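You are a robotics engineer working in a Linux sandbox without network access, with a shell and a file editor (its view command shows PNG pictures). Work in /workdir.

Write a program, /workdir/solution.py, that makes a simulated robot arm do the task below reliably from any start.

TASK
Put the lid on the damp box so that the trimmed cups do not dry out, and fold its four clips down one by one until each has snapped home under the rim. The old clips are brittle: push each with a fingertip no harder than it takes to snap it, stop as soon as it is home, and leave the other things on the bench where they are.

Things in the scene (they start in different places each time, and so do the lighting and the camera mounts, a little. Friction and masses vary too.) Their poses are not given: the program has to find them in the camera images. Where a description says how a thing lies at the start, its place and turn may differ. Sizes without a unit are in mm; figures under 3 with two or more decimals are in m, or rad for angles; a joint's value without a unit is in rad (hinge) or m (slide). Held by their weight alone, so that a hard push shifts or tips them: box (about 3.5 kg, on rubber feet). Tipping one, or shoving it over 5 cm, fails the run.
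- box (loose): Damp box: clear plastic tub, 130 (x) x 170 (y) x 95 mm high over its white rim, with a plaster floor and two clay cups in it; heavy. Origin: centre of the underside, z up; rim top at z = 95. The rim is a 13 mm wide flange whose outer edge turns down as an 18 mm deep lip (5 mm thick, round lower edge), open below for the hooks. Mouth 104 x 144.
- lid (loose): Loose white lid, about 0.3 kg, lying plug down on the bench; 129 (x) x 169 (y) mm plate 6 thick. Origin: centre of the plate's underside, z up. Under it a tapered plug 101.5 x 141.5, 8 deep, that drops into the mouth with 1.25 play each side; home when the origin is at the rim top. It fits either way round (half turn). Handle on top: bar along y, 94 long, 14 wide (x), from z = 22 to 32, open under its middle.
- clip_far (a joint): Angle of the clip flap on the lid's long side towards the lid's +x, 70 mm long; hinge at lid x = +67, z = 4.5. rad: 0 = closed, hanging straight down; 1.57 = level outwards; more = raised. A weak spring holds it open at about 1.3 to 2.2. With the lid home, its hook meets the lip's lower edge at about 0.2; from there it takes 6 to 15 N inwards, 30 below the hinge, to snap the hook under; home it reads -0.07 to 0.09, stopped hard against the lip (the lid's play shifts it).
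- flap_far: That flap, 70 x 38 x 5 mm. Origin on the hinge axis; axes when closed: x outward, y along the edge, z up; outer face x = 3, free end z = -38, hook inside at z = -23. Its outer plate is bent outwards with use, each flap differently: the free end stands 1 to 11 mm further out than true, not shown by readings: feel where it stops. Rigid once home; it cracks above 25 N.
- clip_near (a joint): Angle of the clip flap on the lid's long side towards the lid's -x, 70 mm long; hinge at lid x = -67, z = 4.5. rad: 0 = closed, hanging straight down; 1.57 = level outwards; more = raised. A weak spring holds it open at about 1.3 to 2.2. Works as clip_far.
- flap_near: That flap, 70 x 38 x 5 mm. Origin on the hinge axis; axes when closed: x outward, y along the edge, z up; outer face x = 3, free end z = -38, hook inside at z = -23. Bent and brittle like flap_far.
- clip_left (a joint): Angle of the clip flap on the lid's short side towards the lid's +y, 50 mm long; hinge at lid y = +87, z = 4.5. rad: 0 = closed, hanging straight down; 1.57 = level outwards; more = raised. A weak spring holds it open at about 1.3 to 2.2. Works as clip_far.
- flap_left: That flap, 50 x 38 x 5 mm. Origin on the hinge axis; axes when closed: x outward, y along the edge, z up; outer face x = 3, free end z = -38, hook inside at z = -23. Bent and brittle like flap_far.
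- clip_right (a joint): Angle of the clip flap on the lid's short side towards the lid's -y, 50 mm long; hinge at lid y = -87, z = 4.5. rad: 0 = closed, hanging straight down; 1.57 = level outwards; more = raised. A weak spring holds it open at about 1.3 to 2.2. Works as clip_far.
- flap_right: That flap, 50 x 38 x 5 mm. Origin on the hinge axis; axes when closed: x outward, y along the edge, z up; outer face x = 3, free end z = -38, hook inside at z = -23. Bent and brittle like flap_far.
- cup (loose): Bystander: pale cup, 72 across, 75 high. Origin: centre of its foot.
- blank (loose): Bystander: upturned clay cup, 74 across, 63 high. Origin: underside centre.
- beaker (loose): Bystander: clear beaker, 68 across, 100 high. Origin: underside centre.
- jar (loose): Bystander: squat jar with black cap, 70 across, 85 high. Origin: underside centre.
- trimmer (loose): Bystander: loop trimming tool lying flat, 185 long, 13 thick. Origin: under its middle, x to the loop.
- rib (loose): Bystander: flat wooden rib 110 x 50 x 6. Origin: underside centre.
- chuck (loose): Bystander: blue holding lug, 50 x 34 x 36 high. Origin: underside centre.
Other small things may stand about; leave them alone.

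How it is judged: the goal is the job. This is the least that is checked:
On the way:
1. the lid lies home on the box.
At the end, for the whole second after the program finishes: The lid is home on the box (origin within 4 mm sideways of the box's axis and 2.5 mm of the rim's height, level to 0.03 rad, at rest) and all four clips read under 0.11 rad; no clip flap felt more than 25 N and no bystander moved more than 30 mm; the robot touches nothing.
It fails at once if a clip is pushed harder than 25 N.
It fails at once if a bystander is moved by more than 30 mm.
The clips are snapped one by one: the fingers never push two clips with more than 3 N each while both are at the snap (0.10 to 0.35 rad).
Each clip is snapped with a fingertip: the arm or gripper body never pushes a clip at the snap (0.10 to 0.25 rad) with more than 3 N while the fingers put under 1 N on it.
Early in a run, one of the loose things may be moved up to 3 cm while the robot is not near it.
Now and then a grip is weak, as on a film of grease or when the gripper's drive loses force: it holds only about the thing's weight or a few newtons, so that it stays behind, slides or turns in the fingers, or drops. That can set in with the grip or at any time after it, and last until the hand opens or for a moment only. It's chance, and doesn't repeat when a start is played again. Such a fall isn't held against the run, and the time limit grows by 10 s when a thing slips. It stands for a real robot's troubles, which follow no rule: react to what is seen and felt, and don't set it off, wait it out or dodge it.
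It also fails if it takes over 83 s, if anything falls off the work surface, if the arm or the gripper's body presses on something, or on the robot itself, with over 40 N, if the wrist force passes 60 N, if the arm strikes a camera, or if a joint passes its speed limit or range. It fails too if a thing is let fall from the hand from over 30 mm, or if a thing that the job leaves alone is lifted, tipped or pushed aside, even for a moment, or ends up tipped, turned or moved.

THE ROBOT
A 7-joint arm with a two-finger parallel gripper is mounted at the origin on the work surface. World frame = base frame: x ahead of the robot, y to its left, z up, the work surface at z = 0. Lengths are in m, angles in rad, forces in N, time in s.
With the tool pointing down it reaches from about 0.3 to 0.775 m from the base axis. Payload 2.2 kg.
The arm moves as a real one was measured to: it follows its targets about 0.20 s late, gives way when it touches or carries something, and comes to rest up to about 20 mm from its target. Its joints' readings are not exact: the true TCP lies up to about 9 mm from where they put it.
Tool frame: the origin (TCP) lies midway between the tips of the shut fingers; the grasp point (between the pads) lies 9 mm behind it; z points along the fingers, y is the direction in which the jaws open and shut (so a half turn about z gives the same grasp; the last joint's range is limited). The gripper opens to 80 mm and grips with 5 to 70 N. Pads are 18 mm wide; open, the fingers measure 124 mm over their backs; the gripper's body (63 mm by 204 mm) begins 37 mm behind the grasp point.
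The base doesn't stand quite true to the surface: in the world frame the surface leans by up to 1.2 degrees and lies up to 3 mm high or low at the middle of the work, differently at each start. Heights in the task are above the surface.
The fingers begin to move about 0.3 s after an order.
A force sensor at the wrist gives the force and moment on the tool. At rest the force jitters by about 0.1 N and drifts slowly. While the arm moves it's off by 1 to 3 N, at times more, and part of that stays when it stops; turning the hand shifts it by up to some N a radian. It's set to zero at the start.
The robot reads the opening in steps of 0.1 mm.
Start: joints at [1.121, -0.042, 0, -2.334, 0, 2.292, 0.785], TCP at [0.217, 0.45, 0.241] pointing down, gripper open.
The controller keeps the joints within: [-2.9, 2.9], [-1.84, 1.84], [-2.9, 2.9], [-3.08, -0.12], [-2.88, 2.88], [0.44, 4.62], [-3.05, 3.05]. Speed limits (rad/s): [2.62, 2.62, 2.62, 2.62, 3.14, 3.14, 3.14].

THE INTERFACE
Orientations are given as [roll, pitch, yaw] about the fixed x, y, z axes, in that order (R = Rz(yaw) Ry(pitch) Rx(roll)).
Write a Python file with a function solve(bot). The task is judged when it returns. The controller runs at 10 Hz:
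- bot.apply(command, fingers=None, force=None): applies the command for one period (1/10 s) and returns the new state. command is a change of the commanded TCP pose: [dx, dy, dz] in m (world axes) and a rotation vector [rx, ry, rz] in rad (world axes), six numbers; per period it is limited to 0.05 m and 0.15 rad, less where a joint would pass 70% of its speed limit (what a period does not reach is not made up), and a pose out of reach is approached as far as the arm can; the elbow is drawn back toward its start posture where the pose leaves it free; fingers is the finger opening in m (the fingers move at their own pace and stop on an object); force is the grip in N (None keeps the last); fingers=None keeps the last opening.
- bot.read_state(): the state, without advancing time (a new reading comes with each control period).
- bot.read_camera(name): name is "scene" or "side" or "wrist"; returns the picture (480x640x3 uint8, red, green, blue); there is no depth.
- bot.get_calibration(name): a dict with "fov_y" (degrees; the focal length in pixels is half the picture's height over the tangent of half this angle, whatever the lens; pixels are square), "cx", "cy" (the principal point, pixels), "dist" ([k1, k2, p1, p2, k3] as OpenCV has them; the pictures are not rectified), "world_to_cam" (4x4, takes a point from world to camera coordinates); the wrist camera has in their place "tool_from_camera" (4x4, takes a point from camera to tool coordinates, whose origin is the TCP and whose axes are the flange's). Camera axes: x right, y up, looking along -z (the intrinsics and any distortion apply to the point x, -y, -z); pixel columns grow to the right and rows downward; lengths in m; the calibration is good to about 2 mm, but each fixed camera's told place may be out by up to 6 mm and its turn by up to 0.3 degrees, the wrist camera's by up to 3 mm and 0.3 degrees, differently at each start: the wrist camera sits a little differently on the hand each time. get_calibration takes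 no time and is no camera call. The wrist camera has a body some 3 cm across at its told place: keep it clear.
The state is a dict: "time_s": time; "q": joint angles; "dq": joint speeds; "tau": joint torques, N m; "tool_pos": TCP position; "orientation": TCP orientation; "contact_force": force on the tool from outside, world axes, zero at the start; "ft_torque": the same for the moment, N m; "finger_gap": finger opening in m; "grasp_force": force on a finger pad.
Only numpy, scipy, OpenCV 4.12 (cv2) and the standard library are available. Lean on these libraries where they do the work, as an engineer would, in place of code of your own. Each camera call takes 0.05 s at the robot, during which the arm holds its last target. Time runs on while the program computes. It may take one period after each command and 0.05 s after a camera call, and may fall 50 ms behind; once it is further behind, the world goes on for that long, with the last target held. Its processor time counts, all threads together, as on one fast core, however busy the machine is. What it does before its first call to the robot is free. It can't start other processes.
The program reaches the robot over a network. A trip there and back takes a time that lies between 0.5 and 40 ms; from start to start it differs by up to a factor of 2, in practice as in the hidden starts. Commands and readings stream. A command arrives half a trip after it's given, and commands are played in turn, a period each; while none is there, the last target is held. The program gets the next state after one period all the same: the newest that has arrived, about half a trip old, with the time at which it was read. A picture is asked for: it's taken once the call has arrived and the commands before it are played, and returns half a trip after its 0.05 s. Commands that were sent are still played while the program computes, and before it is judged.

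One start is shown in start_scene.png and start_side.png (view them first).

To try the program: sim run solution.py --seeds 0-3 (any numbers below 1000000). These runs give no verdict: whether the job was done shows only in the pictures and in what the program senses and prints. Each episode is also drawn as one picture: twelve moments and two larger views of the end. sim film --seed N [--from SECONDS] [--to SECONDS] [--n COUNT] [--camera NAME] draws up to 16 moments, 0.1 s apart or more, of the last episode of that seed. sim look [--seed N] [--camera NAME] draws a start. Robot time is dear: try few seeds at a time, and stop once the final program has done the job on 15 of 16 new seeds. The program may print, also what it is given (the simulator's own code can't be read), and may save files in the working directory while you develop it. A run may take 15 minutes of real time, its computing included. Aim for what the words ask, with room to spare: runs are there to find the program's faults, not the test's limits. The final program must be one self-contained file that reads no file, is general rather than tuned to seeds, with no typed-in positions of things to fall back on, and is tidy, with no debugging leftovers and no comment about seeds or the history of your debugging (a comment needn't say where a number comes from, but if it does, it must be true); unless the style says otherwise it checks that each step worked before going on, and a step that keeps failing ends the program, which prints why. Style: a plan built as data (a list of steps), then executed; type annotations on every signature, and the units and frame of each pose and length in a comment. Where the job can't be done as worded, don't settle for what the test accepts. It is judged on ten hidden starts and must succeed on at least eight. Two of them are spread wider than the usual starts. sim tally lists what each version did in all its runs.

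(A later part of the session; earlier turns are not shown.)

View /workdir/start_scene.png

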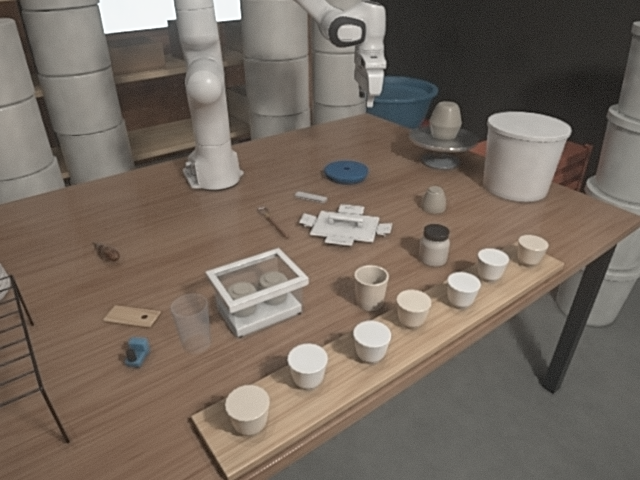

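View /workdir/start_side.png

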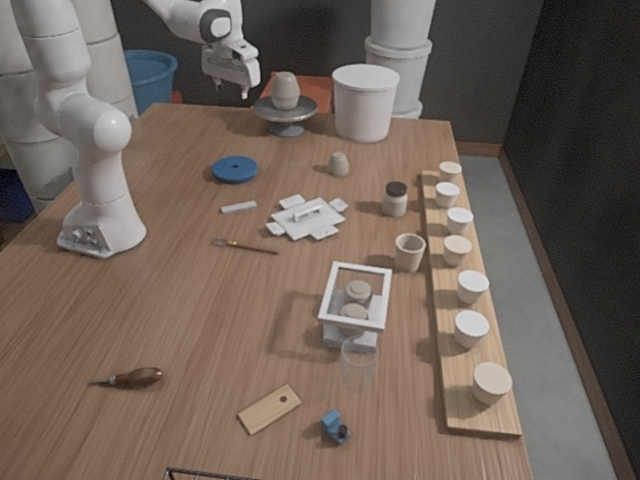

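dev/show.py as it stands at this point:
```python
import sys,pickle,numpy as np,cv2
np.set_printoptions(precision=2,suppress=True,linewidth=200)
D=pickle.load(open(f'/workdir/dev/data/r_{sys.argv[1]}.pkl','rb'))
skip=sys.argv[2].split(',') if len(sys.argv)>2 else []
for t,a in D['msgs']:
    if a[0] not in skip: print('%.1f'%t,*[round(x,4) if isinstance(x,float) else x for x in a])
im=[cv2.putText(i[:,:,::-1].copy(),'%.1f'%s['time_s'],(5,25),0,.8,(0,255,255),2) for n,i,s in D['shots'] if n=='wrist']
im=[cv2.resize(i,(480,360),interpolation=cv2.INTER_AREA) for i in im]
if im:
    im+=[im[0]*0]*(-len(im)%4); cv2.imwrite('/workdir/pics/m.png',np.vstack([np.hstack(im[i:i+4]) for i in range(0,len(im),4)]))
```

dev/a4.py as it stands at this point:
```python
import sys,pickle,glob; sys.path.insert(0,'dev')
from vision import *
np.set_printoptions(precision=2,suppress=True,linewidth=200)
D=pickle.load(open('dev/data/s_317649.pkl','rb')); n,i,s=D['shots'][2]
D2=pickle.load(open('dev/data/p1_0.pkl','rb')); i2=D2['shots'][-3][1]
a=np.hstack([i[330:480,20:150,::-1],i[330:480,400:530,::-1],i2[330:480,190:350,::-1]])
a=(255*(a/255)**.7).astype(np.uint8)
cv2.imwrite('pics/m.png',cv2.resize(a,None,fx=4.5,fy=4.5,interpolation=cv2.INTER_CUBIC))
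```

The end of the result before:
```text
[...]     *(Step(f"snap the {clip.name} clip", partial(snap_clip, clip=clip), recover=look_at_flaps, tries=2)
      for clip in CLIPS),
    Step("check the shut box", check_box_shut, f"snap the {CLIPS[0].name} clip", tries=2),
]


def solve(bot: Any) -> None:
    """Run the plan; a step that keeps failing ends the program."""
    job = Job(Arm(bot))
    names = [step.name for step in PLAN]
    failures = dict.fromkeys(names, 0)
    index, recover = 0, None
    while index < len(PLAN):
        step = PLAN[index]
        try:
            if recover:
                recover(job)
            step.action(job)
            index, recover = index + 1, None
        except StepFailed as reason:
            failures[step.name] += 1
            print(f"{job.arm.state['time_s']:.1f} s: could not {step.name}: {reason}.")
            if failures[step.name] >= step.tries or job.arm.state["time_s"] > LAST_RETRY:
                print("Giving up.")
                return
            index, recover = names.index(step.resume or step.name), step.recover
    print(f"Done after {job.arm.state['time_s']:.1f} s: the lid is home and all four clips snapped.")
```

```bash
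cd /workdir && cat > dev/fin.sh <<'E'
cd /workdir; sim run solution.py --seeds $1 | grep -v 'printed:' | sed 's/(forces smoothed.*limit)//' | tee dev/last.txt | grep -v drawn
python3 - <<'P'
import re,cv2,numpy as np
ims=[]
for s,p in re.findall(r'seed (\d+) drawn, picture: (\S+)',open('dev/last.txt').read()):
    im=cv2.imread(p)[675:]; t=np.hstack([im[:,100:500],im[:,650:1200]]); cv2.putText(t,s,(5,440),0,1,(0,255,255),2); ims.append(t)
ims+=[ims[0]*0]*(len(ims)%2); cv2.imwrite('pics/m.png',np.vstack([np.hstack(ims[i:i+2]) for i in range(0,len(ims),2)]))
P
E
bash dev/fin.sh 100-103
```

View /workdir/pics/m.png

```text
seed 100: ran (74.68 s, 2.12 s of it while the program computed)
  peaks : {'wrist_N': 7.3, 'joint_speed': 0.63}
    The box has been moved.
    25.6 s: could not check the lid: the lid lies askew on the box.
    Done after 73.4 s: the lid is home and all four clips snapped.
seed 101: ran (58.48 s, 1.27 s of it while the program computed)
  peaks : {'wrist_N': 8.13, 'joint_speed': 0.47}
    Done after 57.2 s: the lid is home and all four clips snapped.
seed 102: ran (56.88 s, 1.27 s of it while the program computed)
  peaks : {'wrist_N': 8.61, 'joint_speed': 0.55}
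    Done after 55.6 s: the lid is home and all four clips snapped.
seed 103: ran (57.79 s, 1.66 s of it while the program computed)
  peaks : {'wrist_N': 9.43, 'joint_speed': 0.55}
    The box has been moved.
    Done after 56.5 s: the lid is home and all four clips snapped.
4 run
```

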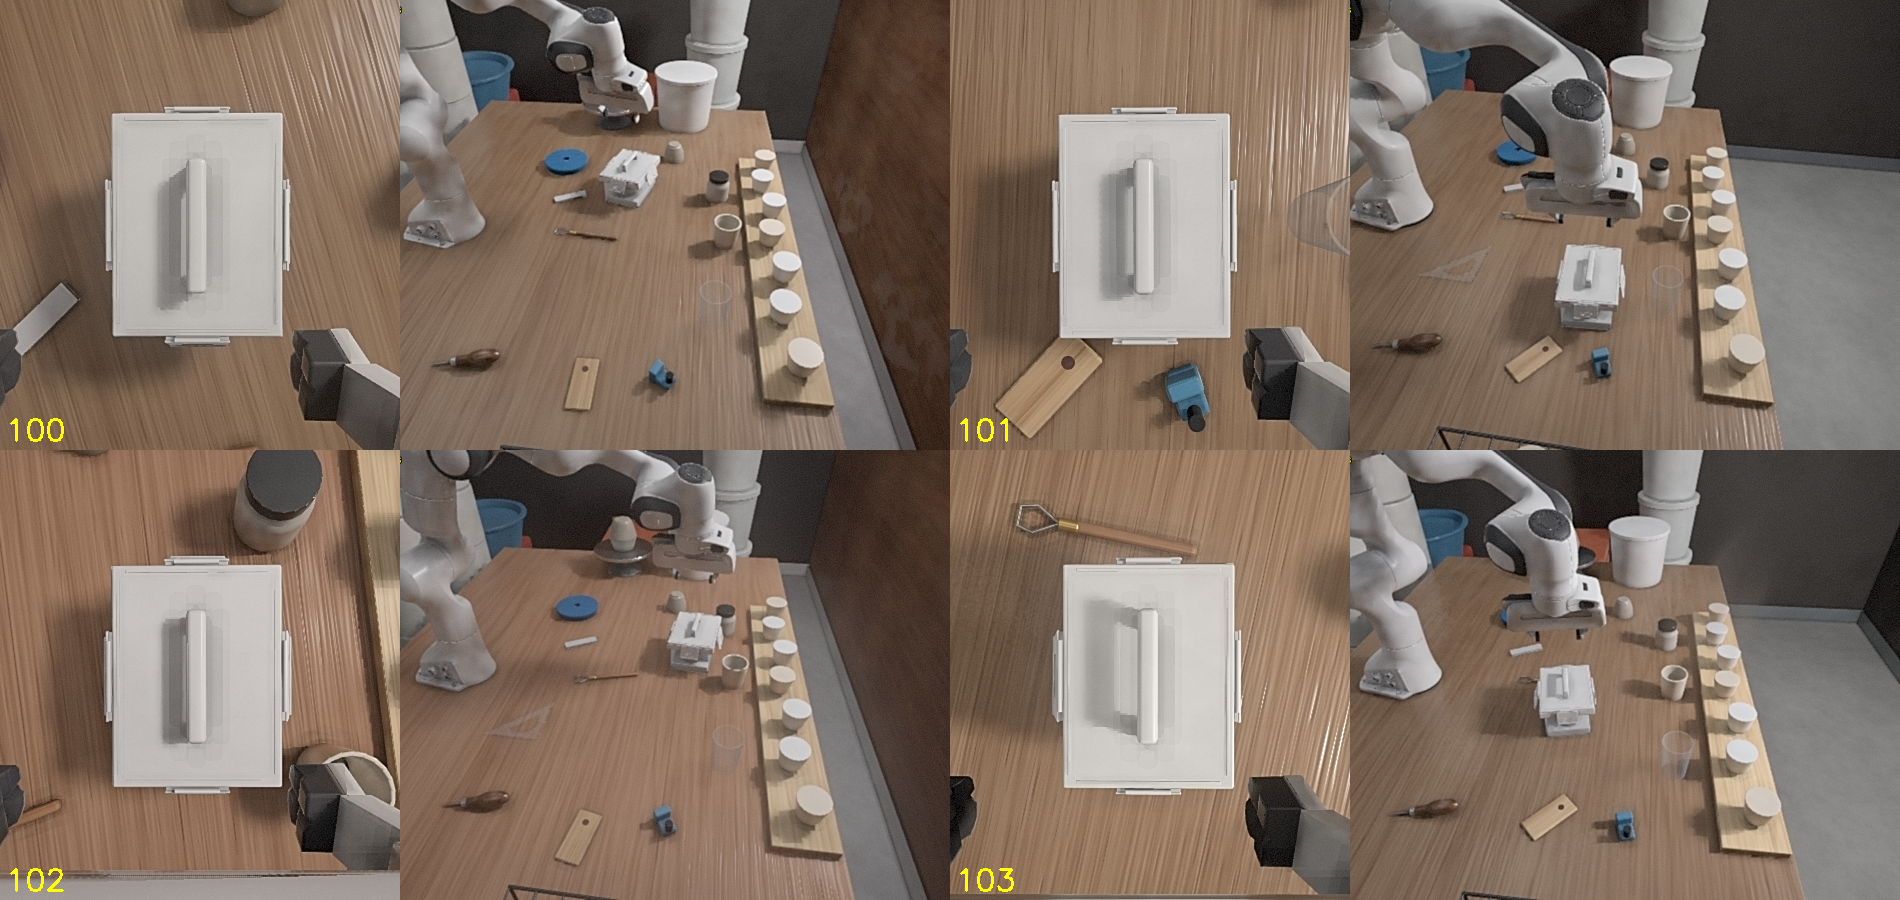

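```bash
cd /workdir && cat dev/main.py dev/rec.py > dev/try.py; echo 'PLAN[9:]=[]' >> dev/try.py; sim run dev/try.py --seeds 100 | tee dev/last.txt; k=$(awk '$1=="key"{print $2}' dev/last.txt); python3 dev/show.py $k push,near,fold,settle | cut -c1-150
```

```text
seed 100: ran (39.53 s, 2.13 s of it while the program computed)
  peaks (forces smoothed over 0.04 s; joint_speed as a share of its limit): {'wrist_N': 6.39, 'joint_speed': 0.63}
  printed:
    The box has been moved.
    25.3 s: could not check the lid: the lid lies askew on the box.
    Done after 38.2 s: the lid is home and all four clips snapped.
    key 327825 t 38.15
seed 100 drawn, picture: /workdir/pics/film_42_100.png
1 run
0.0 pads [-1.72 -0.6  -0.36] [1.  1.  1.  1.  1.  0.7]
0.0 survey [495. 220.  95.   0.   0. -15.] 0.6749 [ 595.  -150.     8.     0.     0.    52.5] 0.8503
0.0 sight 0.647 [1.   0.99 1.   0.44] [495.8 228.4  95.   -0.    0.  -16.4]
0.0 sight 0.7557 [0.83 0.64 0.82 0.67] [493.  212.7  95.   -0.    0.  -16.1]
2.6 look box 0.7464 [1. 1. 1. 1.] [482.2 224.1  98.8  -0.6  -0.2 -15.4]
2.6 sight 0.6273 [0.98 0.99 1.   0.44] [476.1 236.2  95.    0.    0.  -16.4]
2.6 sight 0.744 [0.79 0.77 0.85 0.59] [473.9 220.6  95.   -0.   -0.  -16. ]
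2.6 follow [-19.61   7.74   0.01   0.    -0.     1.2 ] 0.8574 0.8524
4.5 look box 0.7593 [0.82 1.   1.   0.94] [482.4 224.5  99.1  -0.6  -0.2 -15.4]
4.5 sight 0.6369 [1.   1.   1.   0.44] [476.2 236.2  95.    0.    0.  -16.3]
4.5 sight 0.7388 [0.81 0.74 0.77 0.61] [474.  220.9  95.   -0.   -0.  -16.1]
4.5 follow [ 0.02  0.03 -0.    0.   -0.    0.47] 0.8524 0.8591
7.7 look lid 0.8451 [1. 1. 1. 1.] [ 594.7 -157.5   10.8   -0.3    0.9   50.1]
10.2 grasp 0.0135 59.9947 [-0.2   0.98  2.33]
11.6 in hand [ -2.2  -0.1  18.  179.5  -0.   90.1] [-0.07  0.49 -0.39 -1.88  0.23 -0.05] [0.55 0.36 0.97 0.  ] [ 0.51  1.21 -3.48] 0.0135 59.9952
11.6 sight 0.6637 [1.   0.99 1.   0.44] [476.1 236.3  95.    0.    0.  -16.4]
11.6 sight 0.3017 [0.07 0.23 0.03 0.58] [474.9 221.6  95.   -0.   -0.  -16.7]
11.6 follow [-0.06  0.17 -0.   -0.    0.   -0.68] 0.8524 0.8574
14.4 in hand [ -2.1   0.   18.2 179.7  -0.1  90. ] [ 0.15  0.05 -0.24  2.82  0.36  1.11] [0.55 0.36 1.   0.  ] [-0.31 -0.26 -3.14] 0.0135 59.9955
14.6 seat 35.8117 [-4.03 -0.7  39.05  8.19 34.08  9.  ] [-0.22 -0.26 -3.1 ] [-0.04 -0.06  0.  ]
14.7 seat 32.9543 [-3.92 -1.35 38.41  5.11 31.03  7.19] [ 0.21  0.26 -2.23] [-0.02 -0.1  -0.  ]
14.8 seat 30.4398 [-5.07 -2.22 34.95 -0.33 28.31  4.91] [-0.3   0.09 -2.75] [-0.04 -0.02 -0.  ]
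14.9 seat 28.227 [-5.22 -1.91 32.24 -1.24 23.53  4.08] [-0.1   0.09 -3.63] [-0.03  0.01  0.  ]
15.0 seat 26.2798 [-3.85 -1.16 32.54  0.56 16.38  3.18] [-0.05  0.26 -2.89] [-0.   -0.04  0.  ]
15.1 seat 24.5662 [-2.99 -0.83 31.88  1.74 12.73  2.31] [-0.24 -0.03 -2.82] [-0.01 -0.01 -0.  ]
15.2 seat 23.0582 [-2.36 -0.76 29.82  2.14 10.78  2.21] [ 0.09  0.11 -3.1 ] [-0.02 -0.02  0.  ]
15.3 seat 21.7313 [-1.97 -0.86 27.13  1.84 10.06  2.57] [ 0.09 -0.04 -3.11] [-0.02 -0.01  0.  ]
15.4 seat 20.5313 [-1.71 -0.92 24.54  1.4   9.62  3.11] [-0.02  0.14 -3.12] [-0.03 -0.01  0.  ]
15.5 seat 19.3313 [-1.57 -0.79 22.37  1.05  9.19  3.68] [ 0.07  0.05 -3.  ] [-0.02 -0.01  0.01]
15.6 seat 18.1313 [-1.47 -0.57 20.66  1.05  8.72  3.43] [ 0.19 -0.14 -2.83] [-0.02 -0.01  0.  ]
15.7 seat 16.9313 [-1.36 -0.28 19.31  1.17  8.02  2.86] [-0.13  0.06 -2.91] [-0.02 -0.01 -0.  ]
15.8 seat 15.7313 [-1.05 -0.12 18.3   1.51  6.76  2.24] [ 0.23 -0.01 -3.05] [-0.02 -0.    0.  ]
15.9 seat 14.5313 [-0.7   0.02 17.6   1.94  5.22  2.1 ] [ 0.37  0.05 -2.94] [-0.02 -0.01  0.01]
16.0 seat 13.3313 [-0.36  0.01 16.94  2.22  4.    1.94] [ 0.11  0.22 -3.03] [-0.02 -0.01  0.  ]
16.1 seat 12.1313 [-0.24 -0.02 15.91  2.09  3.66  1.91] [ 0.34 -0.02 -3.05] [-0.02  0.   -0.  ]
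16.2 seat 10.9313 [-0.27 -0.04 14.41  1.72  3.98  1.95] [ 0.31 -0.02 -2.79] [-0.02  0.    0.  ]
16.3 seat 9.7313 [-0.36 -0.06 12.6   1.29  4.54  1.72] [-0.2   0.23 -2.93] [-0.02 -0.    0.  ]
16.4 seat 8.5313 [-0.39 -0.03 10.82  1.03  4.74  1.45] [ 0.22  0.43 -2.93] [-0.02  0.    0.01]
16.5 seat 7.3313 [-0.22  0.09  9.6   1.19  4.    1.29] [ 0.47  0.27 -2.85] [-0.02  0.   -0.  ]
16.6 seat 6.1313 [-0.01  0.18  8.91  1.37  3.05  1.26] [ 0.43  0.35 -2.9 ] [-0.02  0.    0.  ]
16.7 seat 4.9313 [0.14 0.16 8.5  1.35 2.42 1.2 ] [ 0.41 -0.03 -2.71] [-0.02  0.    0.01]
16.8 seat 3.7313 [0.12 0.19 7.82 1.11 2.43 1.24] [ 0.46  0.19 -2.68] [-0.02  0.01  0.01]
16.9 seat 2.5313 [0.1  0.11 6.47 0.8  2.67 1.  ] [ 0.11  0.45 -2.98] [-0.01  0.01  0.01]
17.0 seat 1.3313 [0.01 0.24 5.13 0.77 2.49 0.84] [-1.51 -0.69  1.31] [-0.29  0.17 -0.02]
17.0 rub [0.62 1.38 4.13 0.09 2.6  0.86] [-1.6  -0.74  4.26] [-0.29  0.17 -0.02]
17.1 rub [0.83 1.57 4.18 0.77 1.35 0.06] [-1.62 -0.51  3.88] [-0.17  0.24 -0.04]
17.2 rub [ 0.84  1.59  4.12  0.94  0.76 -0.19] [-1.93 -0.67  4.41] [-0.2   0.3  -0.03]
17.3 rub [ 1.06  1.59  4.19  1.25  0.09 -0.38] [-1.95  0.29  3.59] [ 0.03  0.32 -0.01]
17.4 rub [ 1.23  1.5   4.2   1.34 -0.17 -0.63] [-2.82  1.12  3.98] [0.16 0.49 0.04]
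17.5 rub [ 1.34  1.51  4.25  1.43 -0.28 -0.78] [-4.12  0.71  5.04] [0.11 0.81 0.05]
17.6 rub [ 1.33  1.5   4.23  1.38 -0.29 -0.77] [-4.05  0.65  5.01] [0.06 0.82 0.04]
17.7 rub [ 1.29  1.53  4.2   1.21 -0.38 -0.6 ] [-3.89 -0.12  4.77] [-0.09  0.73  0.03]
17.8 rub [ 1.25  1.6   4.19  0.94 -0.6  -0.3 ] [-3.23 -1.14  4.53] [-0.32  0.6   0.03]
17.9 rub [ 1.07  1.71  4.12  0.47 -0.77  0.16] [-1.59 -1.6   3.49] [-0.4   0.23  0.  ]
18.0 rub [ 0.73  2.34  4.04  0.74 -1.74 -0.95] [ 0.49 -3.53  3.68] [-0.86 -0.26 -0.01]
18.1 rub [ 0.55  2.38  3.73  0.93 -3.14 -2.03] [-0.16 -4.02  6.18] [-0.9  -0.16  0.03]
18.2 rub [ 0.44  2.4   3.5   0.94 -5.04 -2.41] [-0.19 -4.52  7.56] [-1.09 -0.2   0.04]
18.3 rub [ 0.45  2.41  3.47  0.92 -6.4  -2.64] [ 0.03 -4.69  7.07] [-1.06 -0.23  0.05]
18.4 rub [ 0.49  2.38  3.5   0.78 -6.61 -2.64] [ 0.08 -3.88  6.37] [-0.92 -0.2   0.05]
18.5 rub [ 0.53  2.35  3.51  0.74 -6.67 -2.72] [-0.26 -3.07  6.  ] [-0.68 -0.13  0.05]
18.6 rub [ 0.67  2.33  3.58  0.84 -6.85 -2.88] [-1.83 -2.17  5.27] [-0.52  0.18  0.05]
18.7 rub [ 0.86  2.33  3.69  0.97 -7.1  -3.11] [-2.62 -1.54  4.04] [-0.39  0.4   0.08]
18.8 rub [ 1.23  2.35  3.9   1.28 -7.61 -3.49] [-4.96 -1.11  4.42] [-0.31  0.93  0.11]
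18.9 rub [ 1.3   2.35  3.93  1.32 -7.7  -3.58] [-5.65 -1.2   4.86] [-0.27  1.15  0.1 ]
19.0 rub [ 1.31  2.36  3.94  1.32 -7.73 -3.52] [-5.67 -0.81  4.61] [-0.27  1.16  0.11]
19.1 rub [ 1.32  2.34  3.94  1.32 -7.7  -3.57] [-5.87 -1.05  4.89] [-0.28  1.15  0.1 ]
19.2 rub [ 1.28  2.42  3.96  1.35 -7.77 -3.39] [-5.3  -2.    4.89] [-0.51  1.05  0.1 ]
19.3 rub [ 1.18  2.42  3.91  1.26 -7.68 -3.26] [-3.99 -3.02  5.18] [-0.66  0.74  0.09]
19.4 rub [ 1.    2.42  3.8   0.95 -7.56 -2.98] [-1.19 -3.07  4.5 ] [-0.69  0.17  0.09]
19.5 rub [ 0.82  2.41  3.71  0.51 -7.58 -2.64] [ 0.06 -3.39  4.44] [-0.73 -0.2   0.08]
19.6 rub [ 0.71  2.37  3.65  0.12 -7.66 -2.42] [ 1.3  -3.03  3.94] [-0.7  -0.43  0.06]
19.7 rub [ 0.65  2.35  3.63 -0.07 -7.83 -2.24] [ 1.53 -2.41  3.98] [-0.63 -0.46  0.06]
19.8 rub [ 0.66  2.33  3.6  -0.15 -7.88 -2.27] [ 0.86 -2.04  4.14] [-0.49 -0.35  0.06]
19.9 rub [ 0.74  2.27  3.64 -0.11 -7.98 -2.44] [ 0.29 -0.99  3.95] [-0.25 -0.2   0.06]
20.0 rub [ 0.79  2.23  3.63 -0.11 -8.02 -2.56] [-0.56  0.22  4.18] [ 0.   -0.03  0.07]
20.1 rub [ 0.96  2.18  3.69 -0.05 -8.2  -2.78] [-2.6   0.87  4.05] [0.13 0.33 0.07]
20.2 rub [ 1.22  2.18  3.84  0.14 -8.53 -3.1 ] [-4.38  1.39  4.61] [0.23 0.77 0.09]
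20.3 rub [ 1.34  2.15  3.89  0.19 -8.69 -3.23] [-5.08  1.68  4.79] [0.3  0.96 0.1 ]
20.4 rub [ 1.32  2.12  3.86  0.12 -8.61 -3.24] [-4.94  1.61  4.88] [0.32 0.98 0.1 ]
20.5 rub [ 1.33  2.15  3.89  0.19 -8.68 -3.23] [-5.08  1.7   4.88] [0.32 0.98 0.1 ]
20.6 rub [ 1.32  2.16  3.89  0.17 -8.68 -3.17] [-4.72  1.18  4.59] [0.22 0.91 0.1 ]
20.7 rub [ 1.16  2.14  3.78 -0.01 -8.49 -3.03] [-2.16  0.86  3.91] [0.15 0.34 0.1 ]
20.8 rub [ 0.95  2.13  3.67 -0.18 -8.26 -2.8 ] [0.21 0.87 2.93] [ 0.08 -0.18  0.09]
20.9 rub [ 0.74  2.21  3.42  0.61 -9.08 -2.42] [0.84 0.12 4.04] [-0.08 -0.4   0.08]
21.0 rub [  0.54   2.27   3.28   2.61 -11.21  -2.15] [1.57 0.33 3.44] [-0.1  -0.58  0.05]
21.1 rub [  0.19   2.25   3.14   3.93 -12.64  -1.78] [1.71 0.13 3.74] [-0.1  -0.57  0.02]
21.2 rub [  0.11   2.2    3.12   4.35 -13.12  -1.72] [1.11 0.48 4.15] [ 0.01 -0.43  0.02]
21.3 rub [  0.16   2.13   3.11   4.33 -13.15  -1.87] [0.27 1.39 4.54] [ 0.17 -0.27  0.03]
21.4 rub [  0.27   2.1    3.17   4.41 -13.32  -2.02] [-0.59  2.57  4.91] [ 0.37 -0.05  0.04]
21.5 rub [  0.52   2.06   3.27   4.54 -13.6   -2.33] [-2.16  2.1   5.03] [0.3  0.3  0.06]
21.6 rub [  1.24   1.67   3.47   4.62 -14.24  -3.65] [-4.59  2.54  5.52] [0.4  0.91 0.14]
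21.7 rub [  1.26   1.69   3.49   4.66 -14.28  -3.62] [-5.    2.46  5.14] [0.42 1.   0.14]
21.8 rub [  1.27   1.7    3.5    4.66 -14.3   -3.61] [-5.04  2.36  5.37] [0.39 1.04 0.14]
21.9 rub [  1.3    1.69   3.52   4.68 -14.35  -3.66] [-5.18  2.64  5.4 ] [0.39 1.04 0.14]
22.0 rub [  1.24   1.75   3.51   4.67 -14.32  -3.5 ] [-4.43  1.23  4.9 ] [0.18 0.91 0.14]
22.1 rub [  1.13   1.8    3.47   4.61 -14.24  -3.31] [-3.12  0.44  4.46] [-0.03  0.57  0.13]
22.2 rub [  0.91   1.85   3.38   4.47 -14.06  -3.  ] [-0.36 -0.02  3.25] [-0.11 -0.02  0.11]
22.3 rub [  0.62   1.96   3.28   4.26 -13.84  -2.49] [ 1.13 -0.44  2.92] [-0.22 -0.38  0.02]
22.4 rub [  0.28   2.11   3.16   4.05 -13.62  -1.8 ] [ 1.53 -0.83  3.78] [-0.31 -0.5  -0.03]
22.5 rub [  0.04   2.21   3.08   3.91 -13.44  -1.36] [ 1.58 -1.26  3.65] [-0.38 -0.49 -0.06]
25.2 lid on rim [  1.46  -0.24   2.01 -14.4  -38.48  -7.14] [1.   0.95 1.   1.  ]
26.8 look lid 0.8638 [1.   0.98 1.   1.  ] [484.6 224.9 101.6  -0.7  -3.  -15.7]
29.5 grasp 0.0135 59.9972 [-2.39 -1.14  3.27]
30.9 in hand [  -0.4    0.4   18.5 -179.6    0.    89.9] [-0.4   1.39 -0.73  6.68  1.84  5.56] [0.6  0.33 1.   0.  ] [ 0.15  0.16 -2.86] 0.0135 59.985
30.9 sight 0.5872 [0.99 0.99 1.   0.44] [476.3 236.7  95.    0.    0.  -16.5]
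30.9 sight 0.7047 [0.83 0.77 0.79 0.65] [474.3 220.9  95.   -0.   -0.  -15.8]
30.9 follow [ 0.14  0.57 -0.   -0.    0.   -3.09] 0.8524 0.8541
32.5 in hand [  -0.4    0.3   18.5 -179.6    0.1   89.9] [-0.06  0.    0.07 -0.68 -0.99 -0.06] [0.57 0.33 1.   0.  ] [ 0.09 -0.11 -2.94] 0.0135 59.986
32.6 seat 37.0425 [ -5.12  -2.42  40.48 -20.74  18.26  -6.67] [ 0.08 -0.26 -3.06] [ 0.03 -0.05 -0.  ]
32.8 seat 34.0374 [ -4.71  -1.57  40.26 -15.08  17.57  -6.45] [-0.26  0.24 -2.25] [ 0.05 -0.04 -0.01]
32.9 seat 31.3929 [-4.2  -0.56 37.93 -8.6  17.24 -5.05] [ 0.17  0.19 -3.07] [ 0.03 -0.02  0.  ]
33.0 seat 29.0658 [-2.91  0.18 35.65 -5.18 12.54 -2.62] [-0.47  0.03 -3.27] [ 0.01 -0.03  0.  ]
33.0 seat 27.0179 [-2.02  0.66 34.53 -3.31  9.03 -1.64] [-0.23  0.34 -2.33] [ 0.02 -0.05 -0.  ]
33.1 seat 25.2157 [-2.56  0.46 31.37 -4.19 11.12 -1.54] [ 0.05  0.26 -2.62] [ 0.01 -0.03  0.  ]
33.2 seat 23.6299 [-3.18  0.18 27.41 -4.93 13.   -1.47] [-0.25 -0.01 -3.35] [ 0.01 -0.02  0.  ]
33.4 seat 22.2343 [-3.31  0.06 24.09 -5.   13.44 -1.54] [-0.04  0.28 -2.84] [ 0.01 -0.01  0.  ]
33.5 seat 21.0062 [-2.78  0.16 22.03 -4.16 11.84 -1.75] [ 0.26  0.19 -2.87] [ 0.   -0.02  0.  ]
33.5 seat 19.8062 [-1.81  0.47 21.42 -2.26  8.03 -1.99] [ 0.29  0.44 -3.37] [ 0.01 -0.01  0.  ]
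33.6 seat 18.6062 [-0.76  0.84 21.81 -0.06  3.47 -2.14] [ 0.29  0.23 -3.  ] [ 0. -0. -0.]
33.8 seat 17.4062 [-0.18  1.1  22.04  1.22  0.91 -2.17] [ 0.34  0.13 -2.87] [ 0.01 -0.01  0.  ]
33.9 seat 16.2062 [-0.11  1.11 21.6   1.31  0.77 -2.19] [ 0.31  0.35 -2.61] [ 0.   -0.01  0.  ]
34.0 seat 15.0062 [-0.45  0.92 19.77  0.57  2.39 -2.25] [-0.24  0.14 -2.84] [ 0.01 -0.01  0.  ]
34.0 seat 13.8062 [-0.85  0.66 17.21 -0.2   4.14 -2.38] [ 0.23  0.26 -3.03] [ 0.   -0.01  0.  ]
34.1 seat 12.6062 [-1.04  0.51 14.81 -0.61  5.09 -2.47] [ 0.3  -0.33 -2.82] [-0.01 -0.01  0.  ]
34.2 seat 11.4062 [-0.87  0.5  13.1  -0.41  4.75 -2.55] [-0.06  0.11 -2.82] [-0. -0. -0.]
34.4 seat 10.2062 [-0.4   0.66 12.34  0.54  2.9  -2.61] [ 0.19  0.09 -2.99] [ 0.   -0.01  0.  ]
34.5 seat 9.0062 [ 0.01  0.79 12.37  1.39  1.15 -2.69] [-0.01  0.06 -2.86] [ 0.01 -0.01  0.  ]
34.5 seat 7.8062 [ 0.06  0.79 12.3   1.45  0.98 -2.73] [ 0.16  0.26 -2.6 ] [ 0.   -0.01 -0.  ]
34.6 seat 6.6062 [-0.25  0.6  11.38  0.93  2.11 -2.82] [-0.14  0.08 -2.64] [ 0.   -0.    0.01]
34.8 seat 5.4062 [-0.59  0.42  9.4   0.65  2.83 -2.82] [-0.16  0.1  -2.5 ] [ 0. -0.  0.]
34.9 seat 4.2062 [-0.74  0.34  6.94  0.67  2.99 -2.66] [-0.02 -0.05 -3.1 ] [-0.    0.01  0.01]
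35.0 seat 3.0062 [-0.5   0.39  4.97  1.13  2.2  -2.38] [ 0.62  0.08 -2.15] [-0.05 -0.08  0.02]
35.0 seat 1.8062 [-0.11  0.25  4.1   1.6   1.05 -2.11] [ 0.24  0.03 -2.75] [-0.   -0.02  0.  ]
35.1 seat 0.6062 [-0.22  0.13  3.59  1.3   1.66 -2.2 ] [ 0.55  0.19 -3.  ] [-0.01 -0.06  0.02]
35.2 seat -0.5938 [-0.25  0.08  3.37  1.15  1.93 -2.25] [ 0.65  0.1  -2.83] [-0.02 -0.09  0.02]
35.4 seat -1.7938 [-0.2   0.06  2.66  1.22  1.82 -2.26] [ 0.44  0.   -2.67] [-0.02 -0.03  0.02]
35.5 seat -2.9938 [-0.09  0.17  1.06  1.56  1.32 -2.21] [ 0.06  0.21 -2.68] [-0.  0.  0.]
35.5 seat -4.1938 [ 0.1   0.27 -0.56  2.04  0.51 -2.11] [-1.65 -0.2   0.18] [-0.11  0.36  0.01]
35.5 rub [-1.29  1.71 -1.55  1.82  1.05 -2.1 ] [-1.74 -0.3   3.04] [-0.11  0.36  0.01]
38.1 lid on rim [-0.57  0.   -1.17 -9.31  8.3  -8.56] [1. 1. 1. 1.]
```

```bash
cd /workdir && cat > dev/cop.py <<'E'
import pickle,numpy as np,sys
from scipy.spatial.transform import Rotation as Ro
np.set_printoptions(precision=1,suppress=True,linewidth=250)
for k in sys.argv[1:]:
    D=pickle.load(open(f'dev/data/r_{k}.pkl','rb')); M=D['msgs']; L=[s for c,kk,s in D['log']]
    T=np.array([s['time_s'] for s in L]); F=np.array([s['contact_force'] for s in L]); Q=np.array([s['ft_torque'] for s in L])
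    yaw=np.radians([a[-1] for t,a in M if a[0]=='look' and a[1]=='box'][-1][5]); R=Ro.from_euler('z',yaw).as_matrix()
    rub=[(t,a[1]) for t,a in M if a[0]=='rub']
    i0=None; prev=-9
    print(k)
    for t,p in rub:
        i=np.argmin(abs(T-t))
        if t-prev>1: f0=np.median(F[i-15:i-3],0); q0=np.median(Q[i-15:i-3],0); print(' start'); n=0
        prev=t; f=R.T@(F[i]-f0); q=R.T@(Q[i]-q0); h=0.228
        if n%2==0: print('   %.1f'%t,p[:3],'F',f,'cop',np.array([-(q[1]+h*f[0]),q[0]-h*f[1]])/f[2]*1e3)
        n+=1
E
python3 dev/cop.py 327825 345085 324034 331476 322163
```

```text
327825
 start
   17.0 [0.6 1.4 4.1] F [-1.5 -1.2  4.2] cop [57.8 -8.5]
   17.2 [0.8 1.6 4.1] F [-1.8 -1.2  4.4] cop [39.5  5. ]
   17.4 [1.2 1.5 4.2] F [-3.1  0.3  4. ] cop [48.  -6.3]
   17.6 [1.3 1.5 4.2] F [-4.2 -0.5  5. ] cop [30.1 -6.6]
   17.8 [1.2 1.6 4.2] F [-2.9 -2.   4.5] cop [36.9  0.6]
   18.0 [0.7 2.3 4. ] F [ 1.3 -3.3  3.7] cop [49.   4.6]
   18.2 [0.4 2.4 3.5] F [ 0.9 -4.4  7.5] cop [36.7  4.5]
   18.4 [0.5 2.4 3.5] F [ 1.  -3.8  6.4] cop [32.2  7. ]
   18.6 [0.7 2.3 3.6] F [-1.3 -2.6  5.3] cop [48.8 12. ]
   18.8 [1.2 2.4 3.9] F [-4.6 -2.4  4.4] cop [52.   6.6]
   19.0 [1.3 2.4 3.9] F [-5.4 -2.3  4.6] cop [37.8 -4. ]
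   19.2 [1.3 2.4 4. ] F [-4.7 -3.4  4.9] cop [38.8  3.9]
   19.4 [1.  2.4 3.8] F [-0.5 -3.3  4.5] cop [25.5 13. ]
   19.6 [0.7 2.4 3.7] F [ 1.9 -2.6  3.9] cop [39.5 14. ]
   19.8 [0.7 2.3 3.6] F [ 1.2 -1.8  4.1] cop [43.4 11.8]
   20.0 [0.8 2.2 3.6] F [-0.7  0.   4.2] cop [44.1  6.1]
   20.2 [1.2 2.2 3.8] F [-4.7  0.1  4.6] cop [57.8  1.5]
   20.4 [1.3 2.1 3.9] F [-5.3  0.2  4.9] cop [36.9  4.2]
   20.6 [1.3 2.2 3.9] F [-5.  -0.2  4.6] cop [43.5  6.2]
   20.8 [1.  2.1 3.7] F [-0.2  0.9  2.9] cop [ 61.7 -18.4]
   21.0 [0.5 2.3 3.3] F [1.3 0.7 3.4] cop [ 82.1 -23.9]
   21.2 [0.1 2.2 3.1] F [0.8 0.7 4.1] cop [54.  -5.4]
   21.4 [0.3 2.1 3.2] F [-1.4  2.3  4.9] cop [ 51.9 -27.6]
   21.6 [1.2 1.7 3.5] F [-5.2  1.2  5.5] cop [ 36. -20.]
   21.8 [1.3 1.7 3.5] F [-5.6  0.9  5.4] cop [ 30.4 -15.9]
   22.0 [1.2 1.7 3.5] F [-4.7 -0.   4.9] cop [30.5 -8.3]
   22.2 [0.9 1.9 3.4] F [-0.5 -0.2  3.2] cop [ 45.1 -16.2]
   22.4 [0.3 2.1 3.2] F [ 1.6 -0.4  3.8] cop [ 53.2 -12.7]
 start
   35.5 [-1.3  1.7 -1.6] F [-1.7 -0.8  3. ] cop [ 19.3 -12.1]
345085
 start
   15.8 [0.7 2.1 4.1] F [-0.8  0.7  3.3] cop [-21.  51.]
   16.0 [0.9 2.  4. ] F [-1.1  0.4  3.3] cop [-18.8  58.7]
   16.2 [2.2 2.6 4.1] F [-1.6 -1.1  3.8] cop [-21.1  59.1]
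   16.4 [2.3 2.7 4.1] F [-4.3 -1.3  5.8] cop [ 2.1 40.4]
   16.6 [2.3 2.6 4.1] F [-2.6 -0.9  4.9] cop [-14.5  56.2]
   16.8 [2.  2.4 3.7] F [ 0.5 -0.6  4.7] cop [-31.6  63.8]
   17.0 [1.4 2.  3.2] F [ 2.2 -0.5  6.2] cop [-30.9  84.3]
   17.2 [1.4 2.3 4. ] F [ 1.9 -1.   4.9] cop [-35.2  79.9]
   17.4 [2.1 2.8 4.1] F [ 0.3 -2.1  5.2] cop [-39.   76.4]
   17.6 [2.5 2.9 4.2] F [-3.3 -2.1  5. ] cop [-46.9  67.2]
   17.8 [2.6 2.9 4.3] F [-4.1 -1.5  5.2] cop [-47.7  53.8]
   18.0 [2.5 2.8 4.3] F [-3.4  0.2  5.3] cop [-43.1  45.9]
   18.2 [2.2 2.7 4.1] F [0.1 0.9 5.1] cop [-33.8  53.5]
   18.4 [1.3 2.3 4. ] F [1.8 0.7 4.4] cop [-31.8  85.1]
   18.6 [-0.1  1.6  4. ] F [ 0.6 -0.4  0.2] cop [-338.    20.4]
   18.8 [-0.4  2.   3.5] F [-0.  -0.1  0.1] cop [-236.4  114.1]
   19.0 [1.1 2.1 2. ] F [-1.  -1.1  0.7] cop [70.3  2.1]
   19.2 [ 2.5  2.2 -0.3] F [-7.2  3.2  7.4] cop [-10.8 -20.9]
324034
 start
   14.6 [-0.  -0.1  2.3] F [-0.1  0.3  5.9] cop [ -0.5 -65.7]
   14.8 [-0.  0.  2.] F [-0.3  0.3  6.3] cop [  4.2 -68.1]
   15.0 [-0.1  0.3  2. ] F [ 1.2 -2.3  5.2] cop [ -3.4 -68.1]
   15.2 [-1.7  3.   0.5] F [ 4.1 -2.8  3.1] cop [-34.6  16.6]
   15.4 [-1.7  2.6 -1.6] F [1.7 1.2 5.7] cop [-24.   -3.8]
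   15.6 [-1.4  2.3 -1.6] F [-1.5  2.5  6.5] cop [-11.2 -20.2]
   15.8 [-0.5  0.4 -1.5] F [-2.7  2.5  4.7] cop [  3.2 -26.6]
   16.0 [-0.1  0.6 -1.4] F [-4.5 -0.2  3.5] cop [12.8 -9.6]
   16.2 [-0.2  0.9 -1.4] F [-2.5 -3.6  3.9] cop [42.6 22.7]
   16.4 [-0.3  2.4 -1.5] F [ 1.1 -4.   4. ] cop [-1.5 21.6]
   16.6 [-0.4  2.3 -1.6] F [ 2.3 -1.6  5.7] cop [-12.7  13.3]
   16.8 [-0.2  2.1 -1.6] F [0.2 0.8 5.4] cop [-3.8  8.6]
331476
 start
   17.3 [-0.5  0.6  2.3] F [-1.5  0.1  7.9] cop [-28.9   6.8]
   17.5 [-0.5  0.7  2.2] F [-1.7 -0.7  7.5] cop [-26.3  15.2]
   17.7 [-0.5  0.8  2.2] F [-1.5 -3.1  6.6] cop [-20.1  30.5]
   17.9 [-0.2  1.8  2.2] F [ 1.  -1.4  5.2] cop [-50.9  13.2]
   18.1 [-0.4  1.2  2.4] F [1.5 2.  4.4] cop [-47.6 -12. ]
   18.3 [-0.6  0.   2.4] F [-0.1  4.2  4.7] cop [-33.7 -17.7]
   18.5 [-0.3  0.1  2.6] F [-2.8  3.2  2.5] cop [-46.  -27.3]
   18.7 [2.  0.  1.5] F [-4.2 -0.2  1.9] cop [23.1 -3.4]
   18.9 [ 1.7  1.  -0.7] F [-5.1 -2.7  3.2] cop [24.5 25.5]
   19.1 [ 1.4  1.  -0.9] F [-0.4 -2.9  4.4] cop [-9.7 24.5]
   19.3 [ 1.3  0.9 -0.9] F [ 2.3 -0.3  3.8] cop [-40.   23.5]
   19.5 [ 0.9  0.6 -0.9] F [0.8 2.  4.7] cop [-25.    4.6]
322163
 start
   13.1 [ 0.7  4.6 36.6] F [ 0.1 -0.3  2.8] cop [-25.9  27.4]
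   13.3 [ 1.   2.9 34.7] F [ 0.1 -0.3  2.6] cop [-25.9  22.8]
   13.5 [ 0.8  2.6 34.1] F [-0.  -0.2  3.1] cop [-10.3  14.1]
   13.7 [ 1.6  2.7 34.6] F [0.  0.  2.8] cop [-15.5  -3.6]
 start
   25.4 [0.3 0.1 1.8] F [-2.1  0.7  3.6] cop [ 14.9 -66.3]
   25.6 [0.2 0.1 1.3] F [-3.7  0.4  6. ] cop [ 41.1 -36.1]
   25.8 [0.3 0.1 1.4] F [-4.8  0.2  5.7] cop [ 39.8 -35.1]
   26.0 [0.4 0.1 1.5] F [-6.6 -0.3  6.2] cop [ 42.  -31.2]
   26.2 [0.4 0.2 1.5] F [-6.3 -1.   5.9] cop [ 38.8 -29.4]
   26.4 [0.1 0.2 1.3] F [-2.9 -1.4  5.6] cop [ 42.9 -27.1]
   26.6 [-0.   0.3  0.7] F [-0.1 -1.5  5. ] cop [ 40.3 -31.7]
   26.8 [0.  0.3 0.5] F [-0.4 -2.   4.6] cop [ 51.2 -12.5]
   27.0 [0.1 0.3 0.6] F [-2.1 -1.6  4.7] cop [ 41.5 -27.3]
   27.2 [0.4 0.3 0.9] F [-6.3 -1.8  5.2] cop [ 43.1 -17.5]
   27.4 [0.6 0.3 1.4] F [-6.5 -1.4  4. ] cop [ 47.6 -31.1]
   27.6 [0.5 0.3 1.4] F [-6.  -1.4  4. ] cop [ 35.6 -29.1]
   27.8 [0.2 0.2 1.1] F [-1.2 -0.7  3.8] cop [ 32.8 -45.4]
   28.0 [-0.   0.2  0.5] F [-0.6 -0.5  5.3] cop [ 51.6 -28.6]
   28.2 [-0.   0.3  0.3] F [-0.6 -0.1  4.8] cop [ 52.4 -34.1]
   28.4 [0.1 0.2 0.4] F [-2.6  0.3  5.1] cop [ 53.  -25.4]
   28.6 [0.4 0.2 0.7] F [-6.7  0.8  5.7] cop [ 45.7 -35.3]
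   28.8 [0.6 0.1 1.3] F [-6.6  1.   3.9] cop [ 56.1 -39.1]
   29.0 [0.6 0.1 1.3] F [-6.   1.5  3.7] cop [ 41.5 -60.9]
   29.2 [0.2 0.  1. ] F [-1.6  1.7  3.6] cop [ 42.5 -60.4]
   29.4 [-0.2 -0.1  0.4] F [-0.6  2.   5.5] cop [ 44.  -26.9]
   29.6 [-0.2 -0.2  0.3] F [-0.6  1.8  5.1] cop [ 48.7 -35.9]
   29.8 [-0.  -0.2  0.4] F [-2.6  1.9  5.6] cop [ 34.2 -30.5]
   30.0 [ 0.4 -0.1  0.8] F [-5.6  2.2  4.3] cop [ 40.7 -44.9]
   30.2 [ 0.5 -0.2  1.2] F [-6.6  1.9  4.3] cop [ 45.9 -48.9]
   30.4 [ 0.5 -0.2  1.2] F [-6.   1.8  4.2] cop [ 37.1 -44.4]
   30.6 [ 0.2 -0.3  1. ] F [-1.8  1.8  3.9] cop [ 39.9 -50.4]
   30.8 [-0.1 -0.3  0.4] F [-0.5  1.1  5.2] cop [ 47.4 -21.3]
```

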